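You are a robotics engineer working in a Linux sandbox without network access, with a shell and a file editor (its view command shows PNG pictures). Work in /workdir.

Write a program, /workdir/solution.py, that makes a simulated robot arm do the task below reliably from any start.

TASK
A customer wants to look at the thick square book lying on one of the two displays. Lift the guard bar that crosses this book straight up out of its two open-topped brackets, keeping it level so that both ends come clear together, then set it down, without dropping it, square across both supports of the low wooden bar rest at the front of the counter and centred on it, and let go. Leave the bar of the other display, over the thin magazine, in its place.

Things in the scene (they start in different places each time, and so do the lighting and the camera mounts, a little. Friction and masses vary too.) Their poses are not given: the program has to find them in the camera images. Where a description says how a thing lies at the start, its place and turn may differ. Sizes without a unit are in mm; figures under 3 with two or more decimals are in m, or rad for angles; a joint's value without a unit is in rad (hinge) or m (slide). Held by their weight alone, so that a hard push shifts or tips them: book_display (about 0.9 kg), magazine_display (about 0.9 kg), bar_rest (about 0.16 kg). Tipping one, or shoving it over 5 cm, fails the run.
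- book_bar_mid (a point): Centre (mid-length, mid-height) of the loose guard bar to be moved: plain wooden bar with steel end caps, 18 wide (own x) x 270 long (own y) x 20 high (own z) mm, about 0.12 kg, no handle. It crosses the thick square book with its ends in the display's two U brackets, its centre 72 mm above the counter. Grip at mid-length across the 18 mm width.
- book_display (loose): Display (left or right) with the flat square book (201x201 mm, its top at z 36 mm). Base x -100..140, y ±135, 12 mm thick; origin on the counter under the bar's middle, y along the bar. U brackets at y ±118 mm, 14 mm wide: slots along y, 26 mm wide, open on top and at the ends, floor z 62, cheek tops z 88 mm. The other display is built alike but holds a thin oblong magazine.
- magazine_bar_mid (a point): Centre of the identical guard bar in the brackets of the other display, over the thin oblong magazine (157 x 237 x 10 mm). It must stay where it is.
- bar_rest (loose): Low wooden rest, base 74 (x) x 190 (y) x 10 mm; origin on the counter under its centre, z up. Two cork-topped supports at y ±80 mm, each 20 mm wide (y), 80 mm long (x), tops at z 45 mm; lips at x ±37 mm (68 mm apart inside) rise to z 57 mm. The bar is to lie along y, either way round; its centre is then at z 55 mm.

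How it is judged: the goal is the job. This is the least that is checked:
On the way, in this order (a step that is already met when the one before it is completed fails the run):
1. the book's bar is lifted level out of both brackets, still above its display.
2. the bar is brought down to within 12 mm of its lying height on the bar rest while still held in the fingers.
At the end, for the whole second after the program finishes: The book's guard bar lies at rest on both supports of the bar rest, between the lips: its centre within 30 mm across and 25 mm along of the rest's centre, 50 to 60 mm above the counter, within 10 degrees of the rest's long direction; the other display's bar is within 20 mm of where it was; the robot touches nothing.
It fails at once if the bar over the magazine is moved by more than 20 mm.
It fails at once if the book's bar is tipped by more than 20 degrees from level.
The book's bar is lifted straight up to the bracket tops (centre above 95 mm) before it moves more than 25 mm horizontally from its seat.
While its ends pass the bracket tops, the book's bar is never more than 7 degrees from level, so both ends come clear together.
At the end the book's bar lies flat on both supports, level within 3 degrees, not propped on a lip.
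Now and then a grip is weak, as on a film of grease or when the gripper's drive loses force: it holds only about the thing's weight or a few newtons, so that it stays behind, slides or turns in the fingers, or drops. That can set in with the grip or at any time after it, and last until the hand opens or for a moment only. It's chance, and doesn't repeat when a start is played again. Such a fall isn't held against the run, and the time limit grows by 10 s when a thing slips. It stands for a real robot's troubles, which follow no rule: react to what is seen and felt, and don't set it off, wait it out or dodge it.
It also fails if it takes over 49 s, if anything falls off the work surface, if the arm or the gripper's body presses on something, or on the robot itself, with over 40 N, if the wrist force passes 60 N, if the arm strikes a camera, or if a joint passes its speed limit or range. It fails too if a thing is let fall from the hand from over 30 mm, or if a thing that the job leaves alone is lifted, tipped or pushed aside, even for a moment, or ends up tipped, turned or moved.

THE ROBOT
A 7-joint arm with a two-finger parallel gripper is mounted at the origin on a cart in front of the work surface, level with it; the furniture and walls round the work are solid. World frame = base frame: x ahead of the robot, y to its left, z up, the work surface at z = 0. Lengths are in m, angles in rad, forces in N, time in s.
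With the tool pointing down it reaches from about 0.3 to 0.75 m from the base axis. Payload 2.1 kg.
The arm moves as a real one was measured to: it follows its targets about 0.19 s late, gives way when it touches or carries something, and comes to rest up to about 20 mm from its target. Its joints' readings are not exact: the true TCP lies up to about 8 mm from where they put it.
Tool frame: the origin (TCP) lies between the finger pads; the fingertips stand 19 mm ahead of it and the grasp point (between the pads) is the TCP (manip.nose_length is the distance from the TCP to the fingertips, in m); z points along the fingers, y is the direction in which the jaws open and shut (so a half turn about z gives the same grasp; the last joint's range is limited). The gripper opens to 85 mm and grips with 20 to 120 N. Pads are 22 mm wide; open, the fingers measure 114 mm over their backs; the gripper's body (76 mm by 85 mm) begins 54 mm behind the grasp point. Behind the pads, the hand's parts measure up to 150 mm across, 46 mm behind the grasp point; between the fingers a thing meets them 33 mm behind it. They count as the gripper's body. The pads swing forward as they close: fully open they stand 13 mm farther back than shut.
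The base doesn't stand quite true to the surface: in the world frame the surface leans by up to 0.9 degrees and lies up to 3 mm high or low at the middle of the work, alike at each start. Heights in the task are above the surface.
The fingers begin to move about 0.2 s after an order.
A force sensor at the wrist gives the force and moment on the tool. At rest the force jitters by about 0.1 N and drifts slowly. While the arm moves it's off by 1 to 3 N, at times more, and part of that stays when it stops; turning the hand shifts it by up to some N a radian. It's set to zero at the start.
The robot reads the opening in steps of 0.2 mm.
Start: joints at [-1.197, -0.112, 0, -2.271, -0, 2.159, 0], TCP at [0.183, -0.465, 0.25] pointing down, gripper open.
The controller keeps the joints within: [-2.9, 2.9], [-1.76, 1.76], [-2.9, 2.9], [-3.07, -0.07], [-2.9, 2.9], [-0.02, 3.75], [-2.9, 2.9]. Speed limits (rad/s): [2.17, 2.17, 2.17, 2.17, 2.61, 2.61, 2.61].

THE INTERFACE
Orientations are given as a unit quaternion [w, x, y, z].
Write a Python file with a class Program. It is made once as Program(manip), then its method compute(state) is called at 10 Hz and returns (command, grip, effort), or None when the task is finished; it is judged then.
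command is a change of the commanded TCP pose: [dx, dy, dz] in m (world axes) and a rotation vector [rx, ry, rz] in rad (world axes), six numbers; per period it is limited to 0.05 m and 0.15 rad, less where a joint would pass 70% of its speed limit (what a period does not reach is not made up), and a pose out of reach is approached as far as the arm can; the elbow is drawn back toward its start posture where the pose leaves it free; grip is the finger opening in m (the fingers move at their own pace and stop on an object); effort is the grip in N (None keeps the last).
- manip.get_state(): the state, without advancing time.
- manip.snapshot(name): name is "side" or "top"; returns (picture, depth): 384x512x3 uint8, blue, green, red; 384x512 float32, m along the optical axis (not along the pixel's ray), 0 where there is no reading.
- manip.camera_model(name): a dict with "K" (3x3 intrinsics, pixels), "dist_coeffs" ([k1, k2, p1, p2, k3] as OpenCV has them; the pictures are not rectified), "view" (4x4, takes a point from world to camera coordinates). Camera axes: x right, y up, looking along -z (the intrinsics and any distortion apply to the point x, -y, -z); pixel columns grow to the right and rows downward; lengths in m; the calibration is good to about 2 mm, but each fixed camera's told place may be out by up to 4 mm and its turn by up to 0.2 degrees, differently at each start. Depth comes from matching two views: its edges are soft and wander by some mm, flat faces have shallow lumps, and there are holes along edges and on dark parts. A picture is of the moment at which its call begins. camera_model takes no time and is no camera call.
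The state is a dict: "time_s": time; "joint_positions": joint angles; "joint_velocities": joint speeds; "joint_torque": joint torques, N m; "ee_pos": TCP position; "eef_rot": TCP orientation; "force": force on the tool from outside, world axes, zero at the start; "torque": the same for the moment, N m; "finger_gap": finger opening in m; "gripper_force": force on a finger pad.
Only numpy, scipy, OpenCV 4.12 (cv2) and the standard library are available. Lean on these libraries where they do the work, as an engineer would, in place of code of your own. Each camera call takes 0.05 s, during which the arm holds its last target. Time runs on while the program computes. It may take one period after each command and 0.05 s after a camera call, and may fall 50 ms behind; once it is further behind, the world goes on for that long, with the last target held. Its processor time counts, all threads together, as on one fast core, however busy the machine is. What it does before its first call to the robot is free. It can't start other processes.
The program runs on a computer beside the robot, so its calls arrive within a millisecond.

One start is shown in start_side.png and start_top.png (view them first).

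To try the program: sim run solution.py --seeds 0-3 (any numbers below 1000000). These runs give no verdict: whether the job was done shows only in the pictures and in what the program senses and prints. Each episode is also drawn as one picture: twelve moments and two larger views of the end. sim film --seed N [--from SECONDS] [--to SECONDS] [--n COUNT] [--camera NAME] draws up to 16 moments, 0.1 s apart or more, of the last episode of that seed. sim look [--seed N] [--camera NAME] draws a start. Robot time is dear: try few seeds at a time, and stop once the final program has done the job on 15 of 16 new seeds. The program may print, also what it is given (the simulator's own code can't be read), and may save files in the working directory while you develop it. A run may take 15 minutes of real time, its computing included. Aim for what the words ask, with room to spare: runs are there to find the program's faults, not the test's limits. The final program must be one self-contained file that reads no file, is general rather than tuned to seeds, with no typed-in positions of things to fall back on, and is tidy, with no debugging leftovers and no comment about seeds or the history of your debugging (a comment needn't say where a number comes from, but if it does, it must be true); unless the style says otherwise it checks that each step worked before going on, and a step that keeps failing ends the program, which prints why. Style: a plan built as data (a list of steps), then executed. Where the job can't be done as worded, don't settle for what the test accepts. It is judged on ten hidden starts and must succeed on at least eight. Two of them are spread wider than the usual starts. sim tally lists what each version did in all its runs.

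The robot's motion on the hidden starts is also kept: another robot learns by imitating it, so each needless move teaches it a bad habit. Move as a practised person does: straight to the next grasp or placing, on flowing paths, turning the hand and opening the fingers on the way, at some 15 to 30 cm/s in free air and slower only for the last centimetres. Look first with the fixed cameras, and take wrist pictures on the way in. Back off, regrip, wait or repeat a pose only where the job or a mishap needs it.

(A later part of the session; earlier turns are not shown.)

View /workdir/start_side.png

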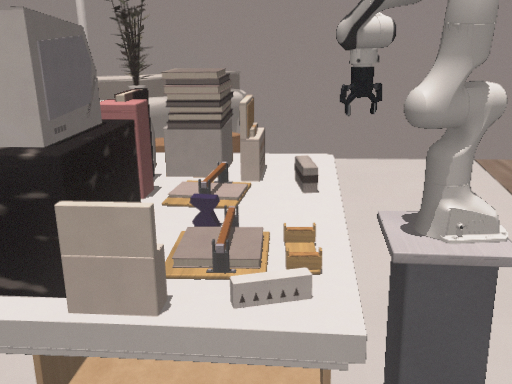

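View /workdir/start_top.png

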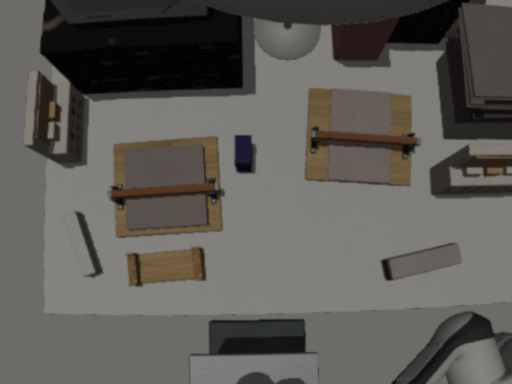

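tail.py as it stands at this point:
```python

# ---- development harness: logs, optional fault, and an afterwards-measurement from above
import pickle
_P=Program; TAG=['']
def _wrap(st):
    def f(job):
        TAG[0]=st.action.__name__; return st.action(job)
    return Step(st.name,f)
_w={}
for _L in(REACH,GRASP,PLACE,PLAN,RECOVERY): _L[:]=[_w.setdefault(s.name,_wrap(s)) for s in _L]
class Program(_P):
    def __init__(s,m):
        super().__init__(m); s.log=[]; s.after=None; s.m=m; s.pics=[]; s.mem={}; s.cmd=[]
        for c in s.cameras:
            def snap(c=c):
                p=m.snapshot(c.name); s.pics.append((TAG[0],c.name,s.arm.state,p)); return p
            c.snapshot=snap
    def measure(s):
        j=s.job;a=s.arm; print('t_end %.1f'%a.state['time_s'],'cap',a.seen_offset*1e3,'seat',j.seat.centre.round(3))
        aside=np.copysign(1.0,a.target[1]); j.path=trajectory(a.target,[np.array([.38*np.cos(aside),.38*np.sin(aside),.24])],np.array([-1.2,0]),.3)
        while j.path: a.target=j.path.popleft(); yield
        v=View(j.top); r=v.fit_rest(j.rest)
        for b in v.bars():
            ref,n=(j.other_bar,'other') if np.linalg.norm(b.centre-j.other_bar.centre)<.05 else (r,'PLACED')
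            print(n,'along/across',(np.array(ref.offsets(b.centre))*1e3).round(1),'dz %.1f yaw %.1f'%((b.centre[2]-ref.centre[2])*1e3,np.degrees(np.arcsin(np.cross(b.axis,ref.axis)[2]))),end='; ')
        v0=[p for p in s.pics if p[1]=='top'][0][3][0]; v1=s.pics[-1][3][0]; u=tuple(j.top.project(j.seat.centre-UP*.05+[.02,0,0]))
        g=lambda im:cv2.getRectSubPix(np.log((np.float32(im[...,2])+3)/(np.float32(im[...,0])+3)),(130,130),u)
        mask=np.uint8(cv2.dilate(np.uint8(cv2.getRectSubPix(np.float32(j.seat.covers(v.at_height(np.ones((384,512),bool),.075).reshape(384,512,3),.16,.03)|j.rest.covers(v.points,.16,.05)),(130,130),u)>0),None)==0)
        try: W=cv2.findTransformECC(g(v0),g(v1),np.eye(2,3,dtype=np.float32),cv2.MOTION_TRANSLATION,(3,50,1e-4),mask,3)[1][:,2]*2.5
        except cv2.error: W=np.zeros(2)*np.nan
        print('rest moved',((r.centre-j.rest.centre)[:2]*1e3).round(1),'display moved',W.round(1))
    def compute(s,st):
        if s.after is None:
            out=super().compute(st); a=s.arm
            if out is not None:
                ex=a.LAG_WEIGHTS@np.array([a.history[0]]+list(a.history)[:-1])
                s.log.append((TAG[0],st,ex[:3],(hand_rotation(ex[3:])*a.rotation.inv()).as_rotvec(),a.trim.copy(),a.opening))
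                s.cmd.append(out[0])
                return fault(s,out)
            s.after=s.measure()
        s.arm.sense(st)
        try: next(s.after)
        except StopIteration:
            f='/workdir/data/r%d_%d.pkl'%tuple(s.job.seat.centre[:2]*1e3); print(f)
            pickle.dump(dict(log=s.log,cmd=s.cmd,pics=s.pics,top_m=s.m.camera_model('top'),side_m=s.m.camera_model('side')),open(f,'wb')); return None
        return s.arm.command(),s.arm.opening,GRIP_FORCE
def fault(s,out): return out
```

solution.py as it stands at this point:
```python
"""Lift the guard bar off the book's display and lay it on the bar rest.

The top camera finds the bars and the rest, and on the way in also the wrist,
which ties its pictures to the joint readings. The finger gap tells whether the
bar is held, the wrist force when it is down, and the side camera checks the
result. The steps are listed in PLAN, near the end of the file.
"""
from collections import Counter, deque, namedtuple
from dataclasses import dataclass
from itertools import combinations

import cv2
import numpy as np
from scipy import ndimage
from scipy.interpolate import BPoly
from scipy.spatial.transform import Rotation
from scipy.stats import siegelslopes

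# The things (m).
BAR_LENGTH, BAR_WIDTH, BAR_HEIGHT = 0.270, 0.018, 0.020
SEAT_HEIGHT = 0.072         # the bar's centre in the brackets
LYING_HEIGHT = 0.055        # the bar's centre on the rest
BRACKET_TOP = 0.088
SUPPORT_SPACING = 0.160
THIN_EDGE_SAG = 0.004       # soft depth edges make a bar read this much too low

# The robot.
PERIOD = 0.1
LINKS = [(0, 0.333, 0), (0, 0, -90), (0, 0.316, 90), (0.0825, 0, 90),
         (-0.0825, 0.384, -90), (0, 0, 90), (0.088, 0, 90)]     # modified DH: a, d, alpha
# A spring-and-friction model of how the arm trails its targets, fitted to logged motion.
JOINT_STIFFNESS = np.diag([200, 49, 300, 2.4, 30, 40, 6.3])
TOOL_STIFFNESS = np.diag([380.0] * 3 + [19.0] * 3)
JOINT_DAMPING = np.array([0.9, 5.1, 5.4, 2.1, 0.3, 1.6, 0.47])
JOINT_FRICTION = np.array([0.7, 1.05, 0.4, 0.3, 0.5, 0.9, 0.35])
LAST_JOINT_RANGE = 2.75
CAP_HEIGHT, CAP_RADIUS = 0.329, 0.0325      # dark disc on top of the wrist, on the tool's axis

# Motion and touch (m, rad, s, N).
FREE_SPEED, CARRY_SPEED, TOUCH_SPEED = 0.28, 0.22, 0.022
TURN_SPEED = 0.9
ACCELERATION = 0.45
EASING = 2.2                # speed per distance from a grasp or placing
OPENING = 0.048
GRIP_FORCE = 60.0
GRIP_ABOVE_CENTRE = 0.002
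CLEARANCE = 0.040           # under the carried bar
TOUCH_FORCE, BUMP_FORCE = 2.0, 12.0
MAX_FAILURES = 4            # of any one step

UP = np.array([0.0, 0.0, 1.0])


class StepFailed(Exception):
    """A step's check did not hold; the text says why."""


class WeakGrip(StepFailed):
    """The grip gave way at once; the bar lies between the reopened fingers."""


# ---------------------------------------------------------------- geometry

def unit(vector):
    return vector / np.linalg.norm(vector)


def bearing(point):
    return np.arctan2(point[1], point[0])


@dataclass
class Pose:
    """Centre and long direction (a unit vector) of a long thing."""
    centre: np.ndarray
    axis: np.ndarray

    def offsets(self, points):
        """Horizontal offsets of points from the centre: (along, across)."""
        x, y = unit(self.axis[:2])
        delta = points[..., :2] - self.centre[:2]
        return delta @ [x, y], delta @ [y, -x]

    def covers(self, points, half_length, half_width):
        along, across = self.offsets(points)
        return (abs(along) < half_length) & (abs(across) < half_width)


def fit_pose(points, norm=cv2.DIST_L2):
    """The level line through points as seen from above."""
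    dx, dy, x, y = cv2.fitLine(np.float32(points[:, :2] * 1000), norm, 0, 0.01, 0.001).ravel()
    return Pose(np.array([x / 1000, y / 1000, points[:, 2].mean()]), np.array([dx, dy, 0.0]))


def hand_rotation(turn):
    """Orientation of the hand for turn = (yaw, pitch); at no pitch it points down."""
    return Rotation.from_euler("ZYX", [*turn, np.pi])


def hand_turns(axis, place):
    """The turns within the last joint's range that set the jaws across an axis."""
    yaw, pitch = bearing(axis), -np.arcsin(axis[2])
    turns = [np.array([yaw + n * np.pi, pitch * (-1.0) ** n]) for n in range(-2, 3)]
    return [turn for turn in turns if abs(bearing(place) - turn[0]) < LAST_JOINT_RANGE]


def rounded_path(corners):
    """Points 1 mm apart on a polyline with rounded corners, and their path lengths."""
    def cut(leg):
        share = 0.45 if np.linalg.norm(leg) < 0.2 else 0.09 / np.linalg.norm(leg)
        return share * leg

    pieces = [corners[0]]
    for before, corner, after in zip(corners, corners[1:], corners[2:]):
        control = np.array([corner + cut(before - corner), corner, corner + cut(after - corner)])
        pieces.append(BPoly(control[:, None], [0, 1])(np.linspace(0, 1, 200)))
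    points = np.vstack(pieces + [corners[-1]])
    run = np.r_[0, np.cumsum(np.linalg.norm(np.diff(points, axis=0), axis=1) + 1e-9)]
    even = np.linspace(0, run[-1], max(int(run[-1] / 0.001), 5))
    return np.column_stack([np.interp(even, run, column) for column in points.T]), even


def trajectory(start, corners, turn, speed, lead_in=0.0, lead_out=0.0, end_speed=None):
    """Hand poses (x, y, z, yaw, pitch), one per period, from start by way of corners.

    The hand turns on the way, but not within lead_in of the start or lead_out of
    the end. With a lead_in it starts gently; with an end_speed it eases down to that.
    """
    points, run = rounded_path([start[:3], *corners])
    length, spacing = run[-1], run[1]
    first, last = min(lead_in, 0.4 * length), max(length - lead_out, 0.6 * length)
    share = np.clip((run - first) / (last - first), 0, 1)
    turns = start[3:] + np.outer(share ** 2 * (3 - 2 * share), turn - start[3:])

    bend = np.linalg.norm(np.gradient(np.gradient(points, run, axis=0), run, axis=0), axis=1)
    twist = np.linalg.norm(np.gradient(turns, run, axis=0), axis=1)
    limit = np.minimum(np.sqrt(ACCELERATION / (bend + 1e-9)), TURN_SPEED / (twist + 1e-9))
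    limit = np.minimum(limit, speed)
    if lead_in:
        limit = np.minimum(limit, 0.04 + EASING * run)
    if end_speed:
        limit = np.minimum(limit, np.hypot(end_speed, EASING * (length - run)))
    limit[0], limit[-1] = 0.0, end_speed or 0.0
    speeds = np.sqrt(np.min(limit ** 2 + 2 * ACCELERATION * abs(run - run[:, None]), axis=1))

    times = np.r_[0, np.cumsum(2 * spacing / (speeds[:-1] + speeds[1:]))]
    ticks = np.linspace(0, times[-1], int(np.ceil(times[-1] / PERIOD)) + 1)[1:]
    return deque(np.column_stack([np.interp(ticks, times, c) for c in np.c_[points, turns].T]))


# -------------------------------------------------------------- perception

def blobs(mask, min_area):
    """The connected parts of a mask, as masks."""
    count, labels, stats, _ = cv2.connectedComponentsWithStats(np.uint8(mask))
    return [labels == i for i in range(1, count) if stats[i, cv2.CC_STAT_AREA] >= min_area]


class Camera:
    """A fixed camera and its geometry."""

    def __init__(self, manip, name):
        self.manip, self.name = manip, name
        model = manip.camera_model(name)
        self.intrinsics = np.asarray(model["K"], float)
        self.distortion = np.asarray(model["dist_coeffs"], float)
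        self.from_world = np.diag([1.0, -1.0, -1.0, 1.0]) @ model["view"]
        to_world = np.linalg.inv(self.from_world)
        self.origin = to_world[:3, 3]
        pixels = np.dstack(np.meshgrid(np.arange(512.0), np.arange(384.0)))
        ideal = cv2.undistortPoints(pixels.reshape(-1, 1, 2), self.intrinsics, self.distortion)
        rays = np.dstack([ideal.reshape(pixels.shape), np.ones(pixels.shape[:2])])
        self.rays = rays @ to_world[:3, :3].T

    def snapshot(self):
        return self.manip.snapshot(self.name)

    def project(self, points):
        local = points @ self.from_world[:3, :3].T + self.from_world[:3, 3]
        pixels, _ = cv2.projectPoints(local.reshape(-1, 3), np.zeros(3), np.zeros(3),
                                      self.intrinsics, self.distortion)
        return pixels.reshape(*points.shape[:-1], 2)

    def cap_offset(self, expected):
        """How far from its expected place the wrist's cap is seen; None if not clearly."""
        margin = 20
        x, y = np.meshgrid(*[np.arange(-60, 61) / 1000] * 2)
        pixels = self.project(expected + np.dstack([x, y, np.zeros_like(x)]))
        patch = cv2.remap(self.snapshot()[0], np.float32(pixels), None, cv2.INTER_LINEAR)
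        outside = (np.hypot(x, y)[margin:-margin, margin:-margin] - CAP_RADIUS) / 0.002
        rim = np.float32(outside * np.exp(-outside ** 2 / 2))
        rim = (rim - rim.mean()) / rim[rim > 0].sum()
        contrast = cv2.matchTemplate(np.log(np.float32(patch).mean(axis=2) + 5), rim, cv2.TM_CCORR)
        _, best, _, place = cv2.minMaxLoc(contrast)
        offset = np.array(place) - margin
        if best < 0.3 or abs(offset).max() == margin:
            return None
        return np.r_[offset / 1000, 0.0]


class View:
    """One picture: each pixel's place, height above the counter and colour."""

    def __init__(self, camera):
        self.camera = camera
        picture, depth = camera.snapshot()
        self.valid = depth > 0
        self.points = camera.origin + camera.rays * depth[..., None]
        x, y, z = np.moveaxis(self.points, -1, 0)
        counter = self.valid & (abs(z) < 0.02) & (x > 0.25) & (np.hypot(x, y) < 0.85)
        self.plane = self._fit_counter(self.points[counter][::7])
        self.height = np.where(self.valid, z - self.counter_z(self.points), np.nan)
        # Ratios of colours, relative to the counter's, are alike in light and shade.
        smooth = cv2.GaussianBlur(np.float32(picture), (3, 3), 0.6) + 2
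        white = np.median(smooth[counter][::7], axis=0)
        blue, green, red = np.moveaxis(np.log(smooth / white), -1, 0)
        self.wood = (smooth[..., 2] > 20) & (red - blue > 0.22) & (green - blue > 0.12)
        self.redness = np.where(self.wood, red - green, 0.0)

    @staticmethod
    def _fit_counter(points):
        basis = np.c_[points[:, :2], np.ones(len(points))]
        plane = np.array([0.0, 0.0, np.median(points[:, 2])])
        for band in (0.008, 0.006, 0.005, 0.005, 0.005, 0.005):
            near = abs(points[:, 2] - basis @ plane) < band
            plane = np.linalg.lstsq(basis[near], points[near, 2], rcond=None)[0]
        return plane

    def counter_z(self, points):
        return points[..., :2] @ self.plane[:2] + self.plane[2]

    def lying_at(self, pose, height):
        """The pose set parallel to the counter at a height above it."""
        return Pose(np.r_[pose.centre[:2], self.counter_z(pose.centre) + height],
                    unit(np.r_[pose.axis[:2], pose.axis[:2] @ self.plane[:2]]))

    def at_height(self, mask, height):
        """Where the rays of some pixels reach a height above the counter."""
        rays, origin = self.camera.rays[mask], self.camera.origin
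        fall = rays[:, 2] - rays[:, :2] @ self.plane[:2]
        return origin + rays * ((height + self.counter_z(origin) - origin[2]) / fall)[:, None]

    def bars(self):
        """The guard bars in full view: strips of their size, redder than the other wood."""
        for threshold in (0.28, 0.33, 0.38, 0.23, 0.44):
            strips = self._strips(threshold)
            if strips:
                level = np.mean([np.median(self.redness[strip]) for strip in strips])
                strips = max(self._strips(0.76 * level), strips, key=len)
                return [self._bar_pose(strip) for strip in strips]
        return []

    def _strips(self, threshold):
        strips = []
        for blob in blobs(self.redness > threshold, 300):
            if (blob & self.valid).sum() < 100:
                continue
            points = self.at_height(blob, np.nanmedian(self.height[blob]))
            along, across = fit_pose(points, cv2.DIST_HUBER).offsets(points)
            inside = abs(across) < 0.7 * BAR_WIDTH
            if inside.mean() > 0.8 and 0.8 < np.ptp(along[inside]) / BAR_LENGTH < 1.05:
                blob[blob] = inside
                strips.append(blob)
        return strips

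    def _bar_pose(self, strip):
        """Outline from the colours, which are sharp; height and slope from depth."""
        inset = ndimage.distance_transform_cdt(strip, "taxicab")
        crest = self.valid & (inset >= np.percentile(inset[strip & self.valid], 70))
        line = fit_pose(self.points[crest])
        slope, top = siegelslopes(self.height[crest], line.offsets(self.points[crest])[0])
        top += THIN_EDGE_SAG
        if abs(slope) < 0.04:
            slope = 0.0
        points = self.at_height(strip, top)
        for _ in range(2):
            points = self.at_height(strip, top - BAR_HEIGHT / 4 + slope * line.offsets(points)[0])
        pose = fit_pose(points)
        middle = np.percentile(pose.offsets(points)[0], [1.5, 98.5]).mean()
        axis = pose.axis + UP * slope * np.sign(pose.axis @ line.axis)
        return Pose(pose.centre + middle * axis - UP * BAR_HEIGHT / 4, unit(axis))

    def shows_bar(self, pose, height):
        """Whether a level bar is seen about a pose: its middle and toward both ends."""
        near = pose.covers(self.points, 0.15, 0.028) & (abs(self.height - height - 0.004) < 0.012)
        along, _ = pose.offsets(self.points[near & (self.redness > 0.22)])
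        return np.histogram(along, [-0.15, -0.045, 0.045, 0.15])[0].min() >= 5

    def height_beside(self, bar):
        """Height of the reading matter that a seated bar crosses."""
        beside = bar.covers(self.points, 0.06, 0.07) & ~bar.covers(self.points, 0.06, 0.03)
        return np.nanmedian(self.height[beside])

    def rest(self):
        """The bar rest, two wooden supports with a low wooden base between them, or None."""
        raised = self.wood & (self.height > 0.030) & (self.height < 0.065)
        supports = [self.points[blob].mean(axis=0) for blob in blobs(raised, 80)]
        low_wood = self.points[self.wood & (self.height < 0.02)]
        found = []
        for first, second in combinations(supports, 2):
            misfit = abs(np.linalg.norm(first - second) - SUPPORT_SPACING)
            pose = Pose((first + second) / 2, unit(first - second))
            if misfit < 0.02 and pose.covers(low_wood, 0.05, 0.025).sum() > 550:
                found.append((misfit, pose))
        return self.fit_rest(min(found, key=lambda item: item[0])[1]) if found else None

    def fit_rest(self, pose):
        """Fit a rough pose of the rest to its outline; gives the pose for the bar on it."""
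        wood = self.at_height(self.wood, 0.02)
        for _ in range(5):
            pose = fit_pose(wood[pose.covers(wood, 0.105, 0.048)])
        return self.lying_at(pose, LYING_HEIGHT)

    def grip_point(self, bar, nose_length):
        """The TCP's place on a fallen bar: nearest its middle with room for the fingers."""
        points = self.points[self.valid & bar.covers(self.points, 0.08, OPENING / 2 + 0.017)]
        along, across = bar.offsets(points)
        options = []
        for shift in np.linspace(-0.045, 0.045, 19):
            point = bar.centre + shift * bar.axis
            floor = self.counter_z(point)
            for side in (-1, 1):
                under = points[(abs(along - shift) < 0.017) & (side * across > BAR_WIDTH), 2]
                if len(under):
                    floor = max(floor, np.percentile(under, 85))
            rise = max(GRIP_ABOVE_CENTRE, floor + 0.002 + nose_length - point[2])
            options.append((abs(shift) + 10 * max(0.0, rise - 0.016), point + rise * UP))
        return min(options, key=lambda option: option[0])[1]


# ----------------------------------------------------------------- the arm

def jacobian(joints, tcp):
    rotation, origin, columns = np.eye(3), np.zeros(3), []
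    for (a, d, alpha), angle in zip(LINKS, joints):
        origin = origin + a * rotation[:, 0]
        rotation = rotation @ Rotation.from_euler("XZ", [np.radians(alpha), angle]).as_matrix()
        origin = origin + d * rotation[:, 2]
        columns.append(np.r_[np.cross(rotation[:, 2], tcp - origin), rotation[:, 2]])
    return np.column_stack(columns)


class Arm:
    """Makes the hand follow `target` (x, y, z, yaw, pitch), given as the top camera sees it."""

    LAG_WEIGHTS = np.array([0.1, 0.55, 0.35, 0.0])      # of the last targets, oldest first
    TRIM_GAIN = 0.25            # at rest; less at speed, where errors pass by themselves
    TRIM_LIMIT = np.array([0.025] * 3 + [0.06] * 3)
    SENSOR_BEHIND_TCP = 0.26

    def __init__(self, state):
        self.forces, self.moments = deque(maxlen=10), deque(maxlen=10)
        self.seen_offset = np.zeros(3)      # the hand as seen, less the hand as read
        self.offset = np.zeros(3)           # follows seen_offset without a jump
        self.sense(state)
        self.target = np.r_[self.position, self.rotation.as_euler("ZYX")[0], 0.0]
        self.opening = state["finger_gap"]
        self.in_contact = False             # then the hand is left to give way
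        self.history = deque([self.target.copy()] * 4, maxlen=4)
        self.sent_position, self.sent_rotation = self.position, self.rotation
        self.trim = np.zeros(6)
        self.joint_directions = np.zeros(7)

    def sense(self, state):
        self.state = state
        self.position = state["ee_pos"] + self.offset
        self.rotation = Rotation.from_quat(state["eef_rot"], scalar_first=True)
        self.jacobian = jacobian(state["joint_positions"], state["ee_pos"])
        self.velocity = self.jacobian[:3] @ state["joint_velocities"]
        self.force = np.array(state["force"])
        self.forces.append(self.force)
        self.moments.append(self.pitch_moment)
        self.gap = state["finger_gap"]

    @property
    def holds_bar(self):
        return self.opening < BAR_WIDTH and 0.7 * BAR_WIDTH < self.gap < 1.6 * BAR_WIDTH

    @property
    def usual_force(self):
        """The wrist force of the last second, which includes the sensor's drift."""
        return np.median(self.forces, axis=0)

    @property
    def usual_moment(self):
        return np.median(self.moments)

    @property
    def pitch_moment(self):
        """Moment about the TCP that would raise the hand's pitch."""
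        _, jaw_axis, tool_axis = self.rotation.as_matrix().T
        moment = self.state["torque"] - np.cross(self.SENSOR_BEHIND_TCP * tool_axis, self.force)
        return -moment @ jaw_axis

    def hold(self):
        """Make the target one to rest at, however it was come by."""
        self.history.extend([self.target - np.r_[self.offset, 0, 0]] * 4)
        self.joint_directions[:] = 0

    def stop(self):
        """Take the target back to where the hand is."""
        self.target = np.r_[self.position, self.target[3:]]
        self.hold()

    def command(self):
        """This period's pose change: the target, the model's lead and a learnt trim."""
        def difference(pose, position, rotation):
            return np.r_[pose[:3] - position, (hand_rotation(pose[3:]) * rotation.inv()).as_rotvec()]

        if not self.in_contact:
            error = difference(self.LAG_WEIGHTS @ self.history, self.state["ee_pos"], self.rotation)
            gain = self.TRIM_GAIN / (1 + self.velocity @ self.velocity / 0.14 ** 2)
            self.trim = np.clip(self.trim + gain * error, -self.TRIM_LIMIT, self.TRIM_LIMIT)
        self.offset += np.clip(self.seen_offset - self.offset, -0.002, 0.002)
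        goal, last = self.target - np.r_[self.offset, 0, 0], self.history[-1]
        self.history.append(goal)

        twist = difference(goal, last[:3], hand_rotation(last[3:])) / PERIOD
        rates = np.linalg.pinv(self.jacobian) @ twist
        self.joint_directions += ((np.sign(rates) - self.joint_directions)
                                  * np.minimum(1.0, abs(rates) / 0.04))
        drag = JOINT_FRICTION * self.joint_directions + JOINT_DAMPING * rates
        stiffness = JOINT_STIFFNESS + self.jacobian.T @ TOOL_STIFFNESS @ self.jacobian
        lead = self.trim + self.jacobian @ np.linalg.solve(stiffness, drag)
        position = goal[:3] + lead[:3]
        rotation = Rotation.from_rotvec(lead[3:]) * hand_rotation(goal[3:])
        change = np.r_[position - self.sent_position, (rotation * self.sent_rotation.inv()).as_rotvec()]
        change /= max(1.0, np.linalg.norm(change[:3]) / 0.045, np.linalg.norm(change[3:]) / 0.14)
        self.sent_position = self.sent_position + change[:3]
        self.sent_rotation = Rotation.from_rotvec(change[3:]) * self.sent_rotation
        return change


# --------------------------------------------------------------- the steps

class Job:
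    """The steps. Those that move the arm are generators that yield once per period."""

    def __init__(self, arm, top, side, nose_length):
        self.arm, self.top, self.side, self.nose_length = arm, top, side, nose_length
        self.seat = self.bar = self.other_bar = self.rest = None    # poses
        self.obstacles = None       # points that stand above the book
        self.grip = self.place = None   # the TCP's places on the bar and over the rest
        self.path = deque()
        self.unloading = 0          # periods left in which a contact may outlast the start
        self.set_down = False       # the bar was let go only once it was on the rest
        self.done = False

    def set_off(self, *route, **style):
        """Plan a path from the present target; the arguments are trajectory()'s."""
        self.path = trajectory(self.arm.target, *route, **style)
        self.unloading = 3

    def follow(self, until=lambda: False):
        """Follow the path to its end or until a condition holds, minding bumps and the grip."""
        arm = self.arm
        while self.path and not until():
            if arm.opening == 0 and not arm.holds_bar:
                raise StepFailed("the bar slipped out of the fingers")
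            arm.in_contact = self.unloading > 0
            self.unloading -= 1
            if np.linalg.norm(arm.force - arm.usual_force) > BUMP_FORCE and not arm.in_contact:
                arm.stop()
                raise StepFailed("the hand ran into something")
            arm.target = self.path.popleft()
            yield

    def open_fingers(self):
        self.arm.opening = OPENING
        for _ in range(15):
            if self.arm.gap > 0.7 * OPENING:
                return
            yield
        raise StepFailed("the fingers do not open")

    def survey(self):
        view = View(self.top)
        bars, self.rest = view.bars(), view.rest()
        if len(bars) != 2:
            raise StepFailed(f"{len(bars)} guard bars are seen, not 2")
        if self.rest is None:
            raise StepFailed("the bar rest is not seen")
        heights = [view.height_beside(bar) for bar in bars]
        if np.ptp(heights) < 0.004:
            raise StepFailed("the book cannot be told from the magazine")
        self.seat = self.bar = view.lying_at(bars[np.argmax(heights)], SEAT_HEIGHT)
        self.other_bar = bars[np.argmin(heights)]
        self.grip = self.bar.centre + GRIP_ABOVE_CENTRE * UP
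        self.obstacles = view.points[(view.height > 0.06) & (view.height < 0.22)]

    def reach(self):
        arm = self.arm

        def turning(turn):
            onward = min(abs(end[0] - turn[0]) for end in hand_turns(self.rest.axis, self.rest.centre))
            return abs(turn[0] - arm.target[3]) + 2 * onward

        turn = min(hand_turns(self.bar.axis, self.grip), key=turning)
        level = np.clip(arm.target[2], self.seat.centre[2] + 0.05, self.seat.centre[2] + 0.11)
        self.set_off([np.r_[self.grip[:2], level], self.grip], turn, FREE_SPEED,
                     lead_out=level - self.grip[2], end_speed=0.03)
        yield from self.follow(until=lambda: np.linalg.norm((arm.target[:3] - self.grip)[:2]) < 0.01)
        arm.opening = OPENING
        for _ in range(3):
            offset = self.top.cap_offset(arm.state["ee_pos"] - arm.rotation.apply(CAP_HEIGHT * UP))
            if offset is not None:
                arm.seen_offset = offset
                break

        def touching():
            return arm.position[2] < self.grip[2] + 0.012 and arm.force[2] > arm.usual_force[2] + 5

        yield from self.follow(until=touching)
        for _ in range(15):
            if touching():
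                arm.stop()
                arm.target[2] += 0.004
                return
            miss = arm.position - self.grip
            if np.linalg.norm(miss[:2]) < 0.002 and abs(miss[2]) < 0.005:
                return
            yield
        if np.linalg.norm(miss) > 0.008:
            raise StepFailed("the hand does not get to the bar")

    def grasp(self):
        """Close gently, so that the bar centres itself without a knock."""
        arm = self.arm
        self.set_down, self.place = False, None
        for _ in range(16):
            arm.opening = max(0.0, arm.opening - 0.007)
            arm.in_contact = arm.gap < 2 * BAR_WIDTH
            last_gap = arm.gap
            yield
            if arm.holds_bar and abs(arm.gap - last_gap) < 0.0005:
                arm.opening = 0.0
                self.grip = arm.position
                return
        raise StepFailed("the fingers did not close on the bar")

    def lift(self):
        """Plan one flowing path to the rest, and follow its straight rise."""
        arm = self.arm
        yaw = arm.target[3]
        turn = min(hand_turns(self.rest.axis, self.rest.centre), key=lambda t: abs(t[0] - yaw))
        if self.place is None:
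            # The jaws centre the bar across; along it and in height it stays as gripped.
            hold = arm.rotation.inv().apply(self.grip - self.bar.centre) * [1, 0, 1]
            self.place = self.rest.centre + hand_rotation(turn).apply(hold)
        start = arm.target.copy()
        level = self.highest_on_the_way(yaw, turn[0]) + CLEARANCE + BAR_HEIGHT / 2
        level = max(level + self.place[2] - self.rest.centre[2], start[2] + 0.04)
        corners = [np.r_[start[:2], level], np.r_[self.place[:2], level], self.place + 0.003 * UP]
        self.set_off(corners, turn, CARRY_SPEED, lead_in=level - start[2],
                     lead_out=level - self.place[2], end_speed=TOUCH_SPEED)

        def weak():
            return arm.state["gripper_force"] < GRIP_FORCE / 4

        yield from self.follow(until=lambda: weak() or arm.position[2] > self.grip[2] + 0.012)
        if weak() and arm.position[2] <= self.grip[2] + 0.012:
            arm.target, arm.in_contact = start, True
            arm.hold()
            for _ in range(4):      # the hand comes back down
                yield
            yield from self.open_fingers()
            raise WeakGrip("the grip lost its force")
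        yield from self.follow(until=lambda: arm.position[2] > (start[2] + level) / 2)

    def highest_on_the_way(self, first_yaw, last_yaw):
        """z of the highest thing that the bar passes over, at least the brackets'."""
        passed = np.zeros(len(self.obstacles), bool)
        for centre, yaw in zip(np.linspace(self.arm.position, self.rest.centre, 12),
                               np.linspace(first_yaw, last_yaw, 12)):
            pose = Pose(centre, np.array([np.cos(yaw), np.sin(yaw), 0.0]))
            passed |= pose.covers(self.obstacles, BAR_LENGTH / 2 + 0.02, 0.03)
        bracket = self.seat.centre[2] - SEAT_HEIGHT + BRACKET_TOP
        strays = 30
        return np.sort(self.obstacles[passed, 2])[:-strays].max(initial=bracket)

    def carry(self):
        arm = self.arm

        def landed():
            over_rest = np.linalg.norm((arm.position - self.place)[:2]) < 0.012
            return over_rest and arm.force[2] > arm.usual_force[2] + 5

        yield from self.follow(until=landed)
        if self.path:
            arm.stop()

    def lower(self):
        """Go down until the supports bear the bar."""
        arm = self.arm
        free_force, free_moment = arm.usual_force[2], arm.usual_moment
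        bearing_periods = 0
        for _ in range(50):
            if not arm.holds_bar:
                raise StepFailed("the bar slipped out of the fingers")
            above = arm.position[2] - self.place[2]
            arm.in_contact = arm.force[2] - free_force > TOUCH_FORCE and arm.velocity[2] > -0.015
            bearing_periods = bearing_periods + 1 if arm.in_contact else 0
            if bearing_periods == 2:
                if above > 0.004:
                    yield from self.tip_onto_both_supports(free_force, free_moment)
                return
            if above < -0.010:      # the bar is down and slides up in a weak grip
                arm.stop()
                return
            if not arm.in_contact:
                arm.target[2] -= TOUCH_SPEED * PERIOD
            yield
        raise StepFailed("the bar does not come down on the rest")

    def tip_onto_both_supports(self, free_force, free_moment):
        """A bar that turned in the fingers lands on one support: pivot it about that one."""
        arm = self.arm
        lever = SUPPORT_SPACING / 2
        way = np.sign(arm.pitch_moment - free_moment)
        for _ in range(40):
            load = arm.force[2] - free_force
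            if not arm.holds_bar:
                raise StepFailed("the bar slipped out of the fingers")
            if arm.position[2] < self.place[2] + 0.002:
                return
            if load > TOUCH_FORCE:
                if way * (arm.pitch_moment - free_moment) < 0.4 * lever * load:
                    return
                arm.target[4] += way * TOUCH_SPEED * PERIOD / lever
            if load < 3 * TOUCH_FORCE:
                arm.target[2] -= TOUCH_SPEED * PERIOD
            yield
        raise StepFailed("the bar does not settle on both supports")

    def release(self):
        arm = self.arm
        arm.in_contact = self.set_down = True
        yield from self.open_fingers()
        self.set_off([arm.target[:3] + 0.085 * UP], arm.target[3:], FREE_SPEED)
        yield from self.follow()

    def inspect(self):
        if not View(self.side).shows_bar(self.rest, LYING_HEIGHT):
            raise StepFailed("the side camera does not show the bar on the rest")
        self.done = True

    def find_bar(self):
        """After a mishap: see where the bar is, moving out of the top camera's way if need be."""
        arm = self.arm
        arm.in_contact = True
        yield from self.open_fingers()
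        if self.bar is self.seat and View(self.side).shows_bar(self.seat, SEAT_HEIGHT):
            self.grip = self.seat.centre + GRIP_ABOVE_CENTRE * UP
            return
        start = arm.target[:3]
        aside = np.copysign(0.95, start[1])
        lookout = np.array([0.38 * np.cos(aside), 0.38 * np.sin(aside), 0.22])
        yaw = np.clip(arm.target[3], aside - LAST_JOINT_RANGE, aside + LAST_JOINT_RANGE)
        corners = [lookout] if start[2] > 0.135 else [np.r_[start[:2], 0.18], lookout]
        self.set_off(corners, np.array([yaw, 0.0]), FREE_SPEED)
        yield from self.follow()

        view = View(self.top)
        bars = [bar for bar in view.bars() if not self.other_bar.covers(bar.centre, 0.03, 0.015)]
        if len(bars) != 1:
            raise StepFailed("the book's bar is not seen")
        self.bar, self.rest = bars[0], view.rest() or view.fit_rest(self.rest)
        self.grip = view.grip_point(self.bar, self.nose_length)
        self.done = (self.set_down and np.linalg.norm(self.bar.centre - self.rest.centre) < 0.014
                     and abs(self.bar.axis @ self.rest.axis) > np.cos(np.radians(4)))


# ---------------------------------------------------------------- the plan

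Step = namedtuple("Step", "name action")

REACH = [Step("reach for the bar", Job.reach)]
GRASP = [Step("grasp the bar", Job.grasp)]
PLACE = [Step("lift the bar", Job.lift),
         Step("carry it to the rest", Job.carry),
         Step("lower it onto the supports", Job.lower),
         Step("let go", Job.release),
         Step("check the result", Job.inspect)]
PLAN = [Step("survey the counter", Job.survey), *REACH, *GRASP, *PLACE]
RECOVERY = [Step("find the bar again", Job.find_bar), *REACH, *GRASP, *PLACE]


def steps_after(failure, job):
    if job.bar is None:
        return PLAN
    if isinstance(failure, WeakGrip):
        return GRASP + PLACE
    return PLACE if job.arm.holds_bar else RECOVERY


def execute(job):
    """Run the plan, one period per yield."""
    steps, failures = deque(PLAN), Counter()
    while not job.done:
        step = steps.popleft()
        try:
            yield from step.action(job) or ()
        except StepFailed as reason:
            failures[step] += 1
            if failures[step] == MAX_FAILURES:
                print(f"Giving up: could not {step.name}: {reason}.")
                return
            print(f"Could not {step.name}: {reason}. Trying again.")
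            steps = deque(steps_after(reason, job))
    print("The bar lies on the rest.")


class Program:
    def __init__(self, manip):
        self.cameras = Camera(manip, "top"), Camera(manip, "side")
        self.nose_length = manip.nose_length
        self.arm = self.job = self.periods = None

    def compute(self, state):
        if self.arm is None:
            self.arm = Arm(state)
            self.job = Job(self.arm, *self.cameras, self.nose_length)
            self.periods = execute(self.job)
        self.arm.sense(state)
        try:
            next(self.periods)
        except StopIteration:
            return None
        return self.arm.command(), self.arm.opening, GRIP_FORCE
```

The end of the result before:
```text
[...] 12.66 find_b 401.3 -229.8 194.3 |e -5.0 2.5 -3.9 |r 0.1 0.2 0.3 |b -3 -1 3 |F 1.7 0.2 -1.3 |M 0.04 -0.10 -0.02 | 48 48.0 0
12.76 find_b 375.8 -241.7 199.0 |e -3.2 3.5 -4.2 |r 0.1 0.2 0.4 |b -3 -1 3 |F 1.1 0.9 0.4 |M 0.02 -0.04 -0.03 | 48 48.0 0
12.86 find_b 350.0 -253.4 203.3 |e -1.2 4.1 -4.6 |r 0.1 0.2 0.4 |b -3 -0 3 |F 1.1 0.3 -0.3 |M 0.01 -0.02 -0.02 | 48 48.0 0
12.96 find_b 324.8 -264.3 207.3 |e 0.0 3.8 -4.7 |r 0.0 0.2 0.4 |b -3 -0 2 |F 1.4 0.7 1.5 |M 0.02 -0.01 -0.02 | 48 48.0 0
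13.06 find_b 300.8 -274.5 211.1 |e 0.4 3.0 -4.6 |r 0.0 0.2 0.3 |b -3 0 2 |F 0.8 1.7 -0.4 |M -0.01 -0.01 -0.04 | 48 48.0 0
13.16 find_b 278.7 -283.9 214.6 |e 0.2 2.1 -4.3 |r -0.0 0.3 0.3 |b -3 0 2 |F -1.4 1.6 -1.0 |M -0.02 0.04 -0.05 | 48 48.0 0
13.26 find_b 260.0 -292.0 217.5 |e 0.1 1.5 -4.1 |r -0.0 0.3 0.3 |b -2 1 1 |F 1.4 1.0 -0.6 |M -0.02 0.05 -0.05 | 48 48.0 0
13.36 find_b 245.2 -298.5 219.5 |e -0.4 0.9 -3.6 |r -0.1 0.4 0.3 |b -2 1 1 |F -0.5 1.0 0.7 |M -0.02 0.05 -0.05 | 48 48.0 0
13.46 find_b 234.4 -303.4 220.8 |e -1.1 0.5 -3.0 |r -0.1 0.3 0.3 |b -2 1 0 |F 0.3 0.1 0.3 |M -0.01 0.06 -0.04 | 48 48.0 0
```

```bash
cd /workdir; cat > t4.py <<'E'
import pickle,glob,sys,numpy as np,cv2
from solution import *
np.set_printoptions(precision=3,suppress=True,linewidth=200)
class M:
    def __init__(s,d,p): s.d=d;s.p=p
    def camera_model(s,n): return s.d[n+'_m']
    def snapshot(s,n): return s.p
rows=[]
for f in sorted(glob.glob('data/r*.pkl')):
    d=pickle.load(open(f,'rb')); V=lambda p:View(Camera(M(d,p[3]),p[1]))
    r=V(d['pics'][0]).rest(); b=min(V(d['pics'][-1]).bars(),key=lambda b:np.linalg.norm(b.centre-r.centre)); print(f,(b.centre-r.centre)*1e3,d['log'][0][1]['joint_positions'])
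    p=[p for p in d['pics'] if p[0]=='inspect'][0]; s=V(p); u=tuple(s.camera.project(r.centre))
    near=r.covers(s.points,.15,.028)&(abs(s.height-.059)<.012)
    for th in(.22,.15,.05): print(np.histogram(r.offsets(s.points[near&(s.redness>th)])[0],[-.15,-.045,.045,.15])[0])
    c=lambda im:cv2.resize(cv2.getRectSubPix(im,(80,80),u),(400,400),interpolation=0)
    rows.append(np.hstack([c(p[3][0]),c(cv2.applyColorMap(np.uint8(np.clip(s.redness*500,0,255)),20)),c(np.uint8(np.dstack([near,near,~s.valid]))*255)]))
cv2.imwrite('pics/h.png',np.vstack(rows[:4]))
E
python3 t4.py
```

View /workdir/pics/h.png

```text
data/r562_-269.pkl [-4.297 -2.838 -0.013] [-1.197 -0.105  0.    -2.27  -0.     2.159  0.   ]
[58 89 41]
[63 93 53]
[63 93 53]
data/r572_225.pkl [-4.292  2.897  1.622] [-1.197 -0.105  0.    -2.27   0.     2.159 -0.   ]
[24 14  2]
[30 58 55]
[30 58 55]
data/r602_233.pkl [-2.641  2.056 -2.366] [-1.197 -0.105 -0.    -2.27   0.     2.159 -0.   ]
[ 32 104  68]
[ 35 105  83]
[ 36 105  84]
```

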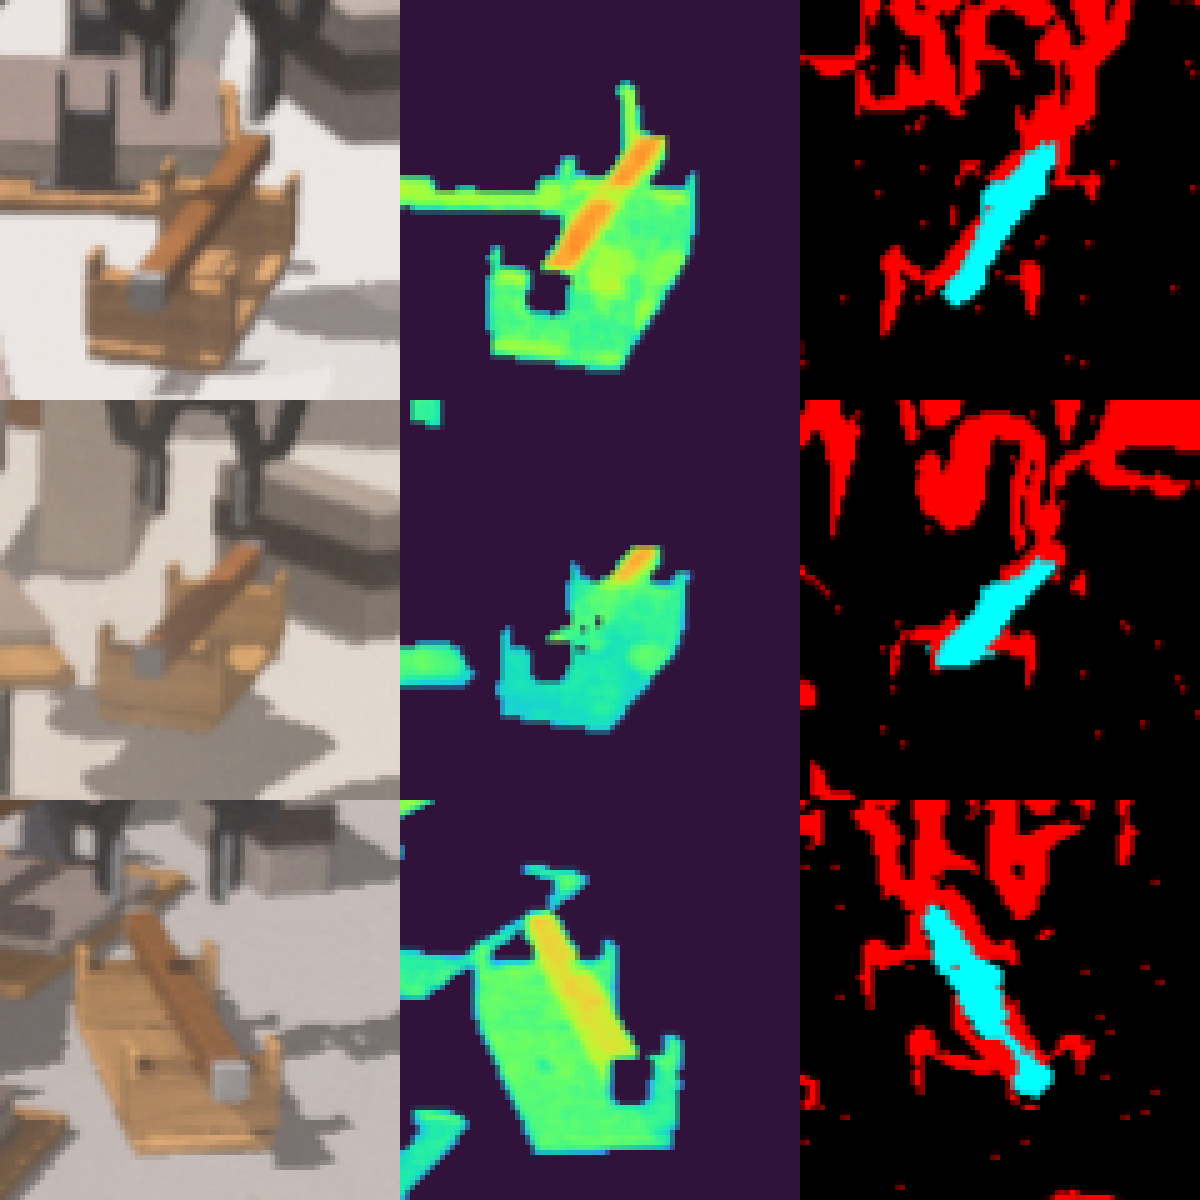

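```bash
cd /workdir; cat > ed.py <<'E'
s=open('solution.py').read()
def R(a,b):
    global s
    assert s.count(a)==1,a
    s=s.replace(a,b); open('solution.py','w').write(s)
def B(a,z,b):
    global s
    i=s.index(a);j=s.index(z,i); s=s[:i]+b+s[j:]; open('solution.py','w').write(s)
E
python3 - <<'E'
from ed import *
R("CAP_HEIGHT, CAP_RADIUS = 0.329, 0.0325      # dark disc on top of the wrist, on the tool's axis",
"CAP_RADIUS = 0.0325         # the dark disc on top of the wrist\nCAP_HEIGHT, CAP_OUTWARD = 0.329, 0.004      # its measured place from the TCP")
R("self.top.cap_offset(arm.state[\"ee_pos\"] - arm.rotation.apply(CAP_HEIGHT * UP))","self.top.cap_offset(arm.cap)")
B("        for _ in range(3):\n            offset","        def touching",'''        offset = self.top.cap_offset(arm.cap)
        if offset is not None:
            arm.seen_offset = offset

''')
R('''    @property
    def holds_bar''','''    @property
    def cap(self):
        """Where the joint readings put the wrist's cap."""
        tcp = self.state["ee_pos"]
        return tcp - self.rotation.apply(CAP_HEIGHT * UP) + CAP_OUTWARD * unit(tcp * [1, 1, 0])

    @property
    def holds_bar''')
R("(green - blue > 0.12)","(green - blue > 0.06)")
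R("near & (self.redness > 0.22)","near & self.wood")
R('''        rates = np.linalg.pinv(self.jacobian) @ twist
''','''        speeds = self.state["joint_velocities"]     # these hold the elbow's own drift
        rates = speeds + np.linalg.pinv(self.jacobian) @ (twist - self.jacobian @ speeds)
''')
R("arm.gap < 2 * BAR_WIDTH","arm.gap < 1.4 * BAR_WIDTH")
t=open('tail.py').read()
t=t.replace("        aside=np.copysign(1.0","""        L=s.log; li=[l for l in L if l[0]=='lift']; g=[l for l in L if l[0]=='grasp']
        if li: print('at grasp rot err',(li[0][3]*57.3).round(1),'pushed',((li[0][1]['ee_pos']-g[5][1]['ee_pos'])*1e3).round(1),'lift Fxy %.1f Mz %.2f'%(max(np.linalg.norm((l[1]['force']-g[2][1]['force'])[:2]) for l in li),max(abs(l[1]['torque'][2]) for l in li)),'weak periods',sum(l[5]==0 and l[1]['gripper_force']<30 and l[0]!='grasp' for l in L))
        aside=np.copysign(1.0""").replace("'along/across',(np.array(ref.offsets(b.centre))*1e3)","'dxy',((b.centre-ref.centre)[:2]*1e3)")
open('tail.py','w').write(t)
E
cat solution.py tail.py > dev.py; sim run dev.py --seeds 2-8 | grep -v drawn
```

```text
seed 2: ran (14.76 s, 0.06 s of it while the program computed)
  peaks (forces smoothed over 0.04 s; joint_speed as a share of its limit): {'wrist_N': 8.38, 'joint_speed': 0.41}
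  printed:
    The bar lies on the rest.
    t_end 11.6 cap [-2. -2.  0.] seat [0.636 0.267 0.069]
    at grasp rot err [-0.1  0.1 -0.1] pushed [ 0.3 -0.3 -0.3] lift Fxy 1.4 Mz 0.02 weak periods 0
    other dxy [-0.  -0.3] dz -0.4 yaw -0.5; PLACED dxy [ 0.3 -1.8] dz -0.9 yaw -0.0; rest moved [ 0.2 -0.3] display moved [0.  0.1]
    /workdir/data/r636_266.pkl
seed 3: ran (13.56 s, 0.06 s of it while the program computed)
  peaks (forces smoothed over 0.04 s; joint_speed as a share of its limit): {'wrist_N': 3.38, 'joint_speed': 0.35}
  printed:
    The bar lies on the rest.
    t_end 10.4 cap [-3. -2.  0.] seat [ 0.665 -0.195  0.073]
    at grasp rot err [-0.   0.1  0.1] pushed [ 0.4 -0.1  0. ] lift Fxy 1.2 Mz 0.02 weak periods 0
    other dxy [-0.4 -0.4] dz 1.9 yaw -0.1; PLACED dxy [-1.4 -5.4] dz -2.0 yaw 0.1; rest moved [-0.1 -0.2] display moved [-0. -0.]
    /workdir/data/r664_-194.pkl
seed 4: ran (14.76 s, 0.06 s of it while the program computed)
  peaks (forces smoothed over 0.04 s; joint_speed as a share of its limit): {'wrist_N': 6.92, 'joint_speed': 0.38}
  printed:
    The bar lies on the rest.
    t_end 11.5 cap [-9. -2.  0.] seat [0.645 0.168 0.065]
    at grasp rot err [-0.   0.1 -0. ] pushed [1.  0.1 0.2] lift Fxy 1.2 Mz 0.02 weak periods 0
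    other dxy [ 0.5 -0.3] dz -1.7 yaw 0.0; PLACED dxy [1.1 1.1] dz -0.3 yaw 0.3; rest moved [0.2 0. ] display moved [-0.   0.1]
    /workdir/data/r644_167.pkl
seed 5: ran (12.96 s, 0.06 s of it while the program computed)
  peaks (forces smoothed over 0.04 s; joint_speed as a share of its limit): {'wrist_N': 7.61, 'joint_speed': 0.37}
  printed:
    The bar lies on the rest.
    t_end 9.6 cap [-5.  1.  0.] seat [ 0.612 -0.164  0.07 ]
    at grasp rot err [0.1 0.1 0.3] pushed [ 0.3  0.1 -0. ] lift Fxy 1.8 Mz 0.04 weak periods 0
    other dxy [ 0.  -0.3] dz -0.4 yaw 0.1; PLACED dxy [ 1.3 -2.6] dz -2.6 yaw 0.1; rest moved [ 0.4 -0.3] display moved [-0. -0.]
    /workdir/data/r611_-163.pkl
seed 6: ran (14.3 s)
  peaks (forces smoothed over 0.04 s; joint_speed as a share of its limit): {'wrist_N': 7.71, 'joint_speed': 0.39}
  printed:
    The bar lies on the rest.
    t_end 10.7 cap [-4. -2.  0.] seat [0.523 0.262 0.067]
    at grasp rot err [-0.   0.   0.2] pushed [ 0.7 -1.2 -0. ] lift Fxy 1.4 Mz 0.01 weak periods 0
    other dxy [-0.3  0.3] dz 1.4 yaw -0.0; PLACED dxy [ 0.6 -0.3] dz 0.5 yaw -0.2; rest moved [ 0.5 -0.3] display moved [0. 0.]
    /workdir/data/r523_261.pkl
seed 7: ran (13.2 s)
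  peaks (forces smoothed over 0.04 s; joint_speed as a share of its limit): {'wrist_N': 7.04, 'joint_speed': 0.39}
  printed:
    The bar lies on the rest.
    t_end 10.0 cap [-3.  1.  0.] seat [ 0.552 -0.266  0.067]
    at grasp rot err [0.2 0.  0.4] pushed [ 0.5  0.4 -0. ] lift Fxy 1.2 Mz 0.02 weak periods 0
    other dxy [-0.  0.] dz -0.1 yaw -0.0; PLACED dxy [-0.1 -3.7] dz -0.9 yaw -0.1; rest moved [ 0.3 -0.1] display moved [-0.  0.]
    /workdir/data/r552_-265.pkl
seed 8: ran (13.96 s, 0.06 s of it while the program computed)
  peaks (forces smoothed over 0.04 s; joint_speed as a share of its limit): {'wrist_N': 8.11, 'joint_speed': 0.37}
  printed:
    The bar lies on the rest.
    t_end 10.7 cap [-4. -3.  0.] seat [0.622 0.201 0.068]
    at grasp rot err [-0.1  0.1 -0. ] pushed [ 0.2 -0.4 -0.3] lift Fxy 1.4 Mz 0.03 weak periods 0
    other dxy [-0.1 -0.5] dz -0.1 yaw -0.1; PLACED dxy [ 0.7 -1. ] dz -0.4 yaw 0.3; rest moved [ 0.5 -0. ] display moved [-0.  0.]
    /workdir/data/r621_201.pkl
7 run
```

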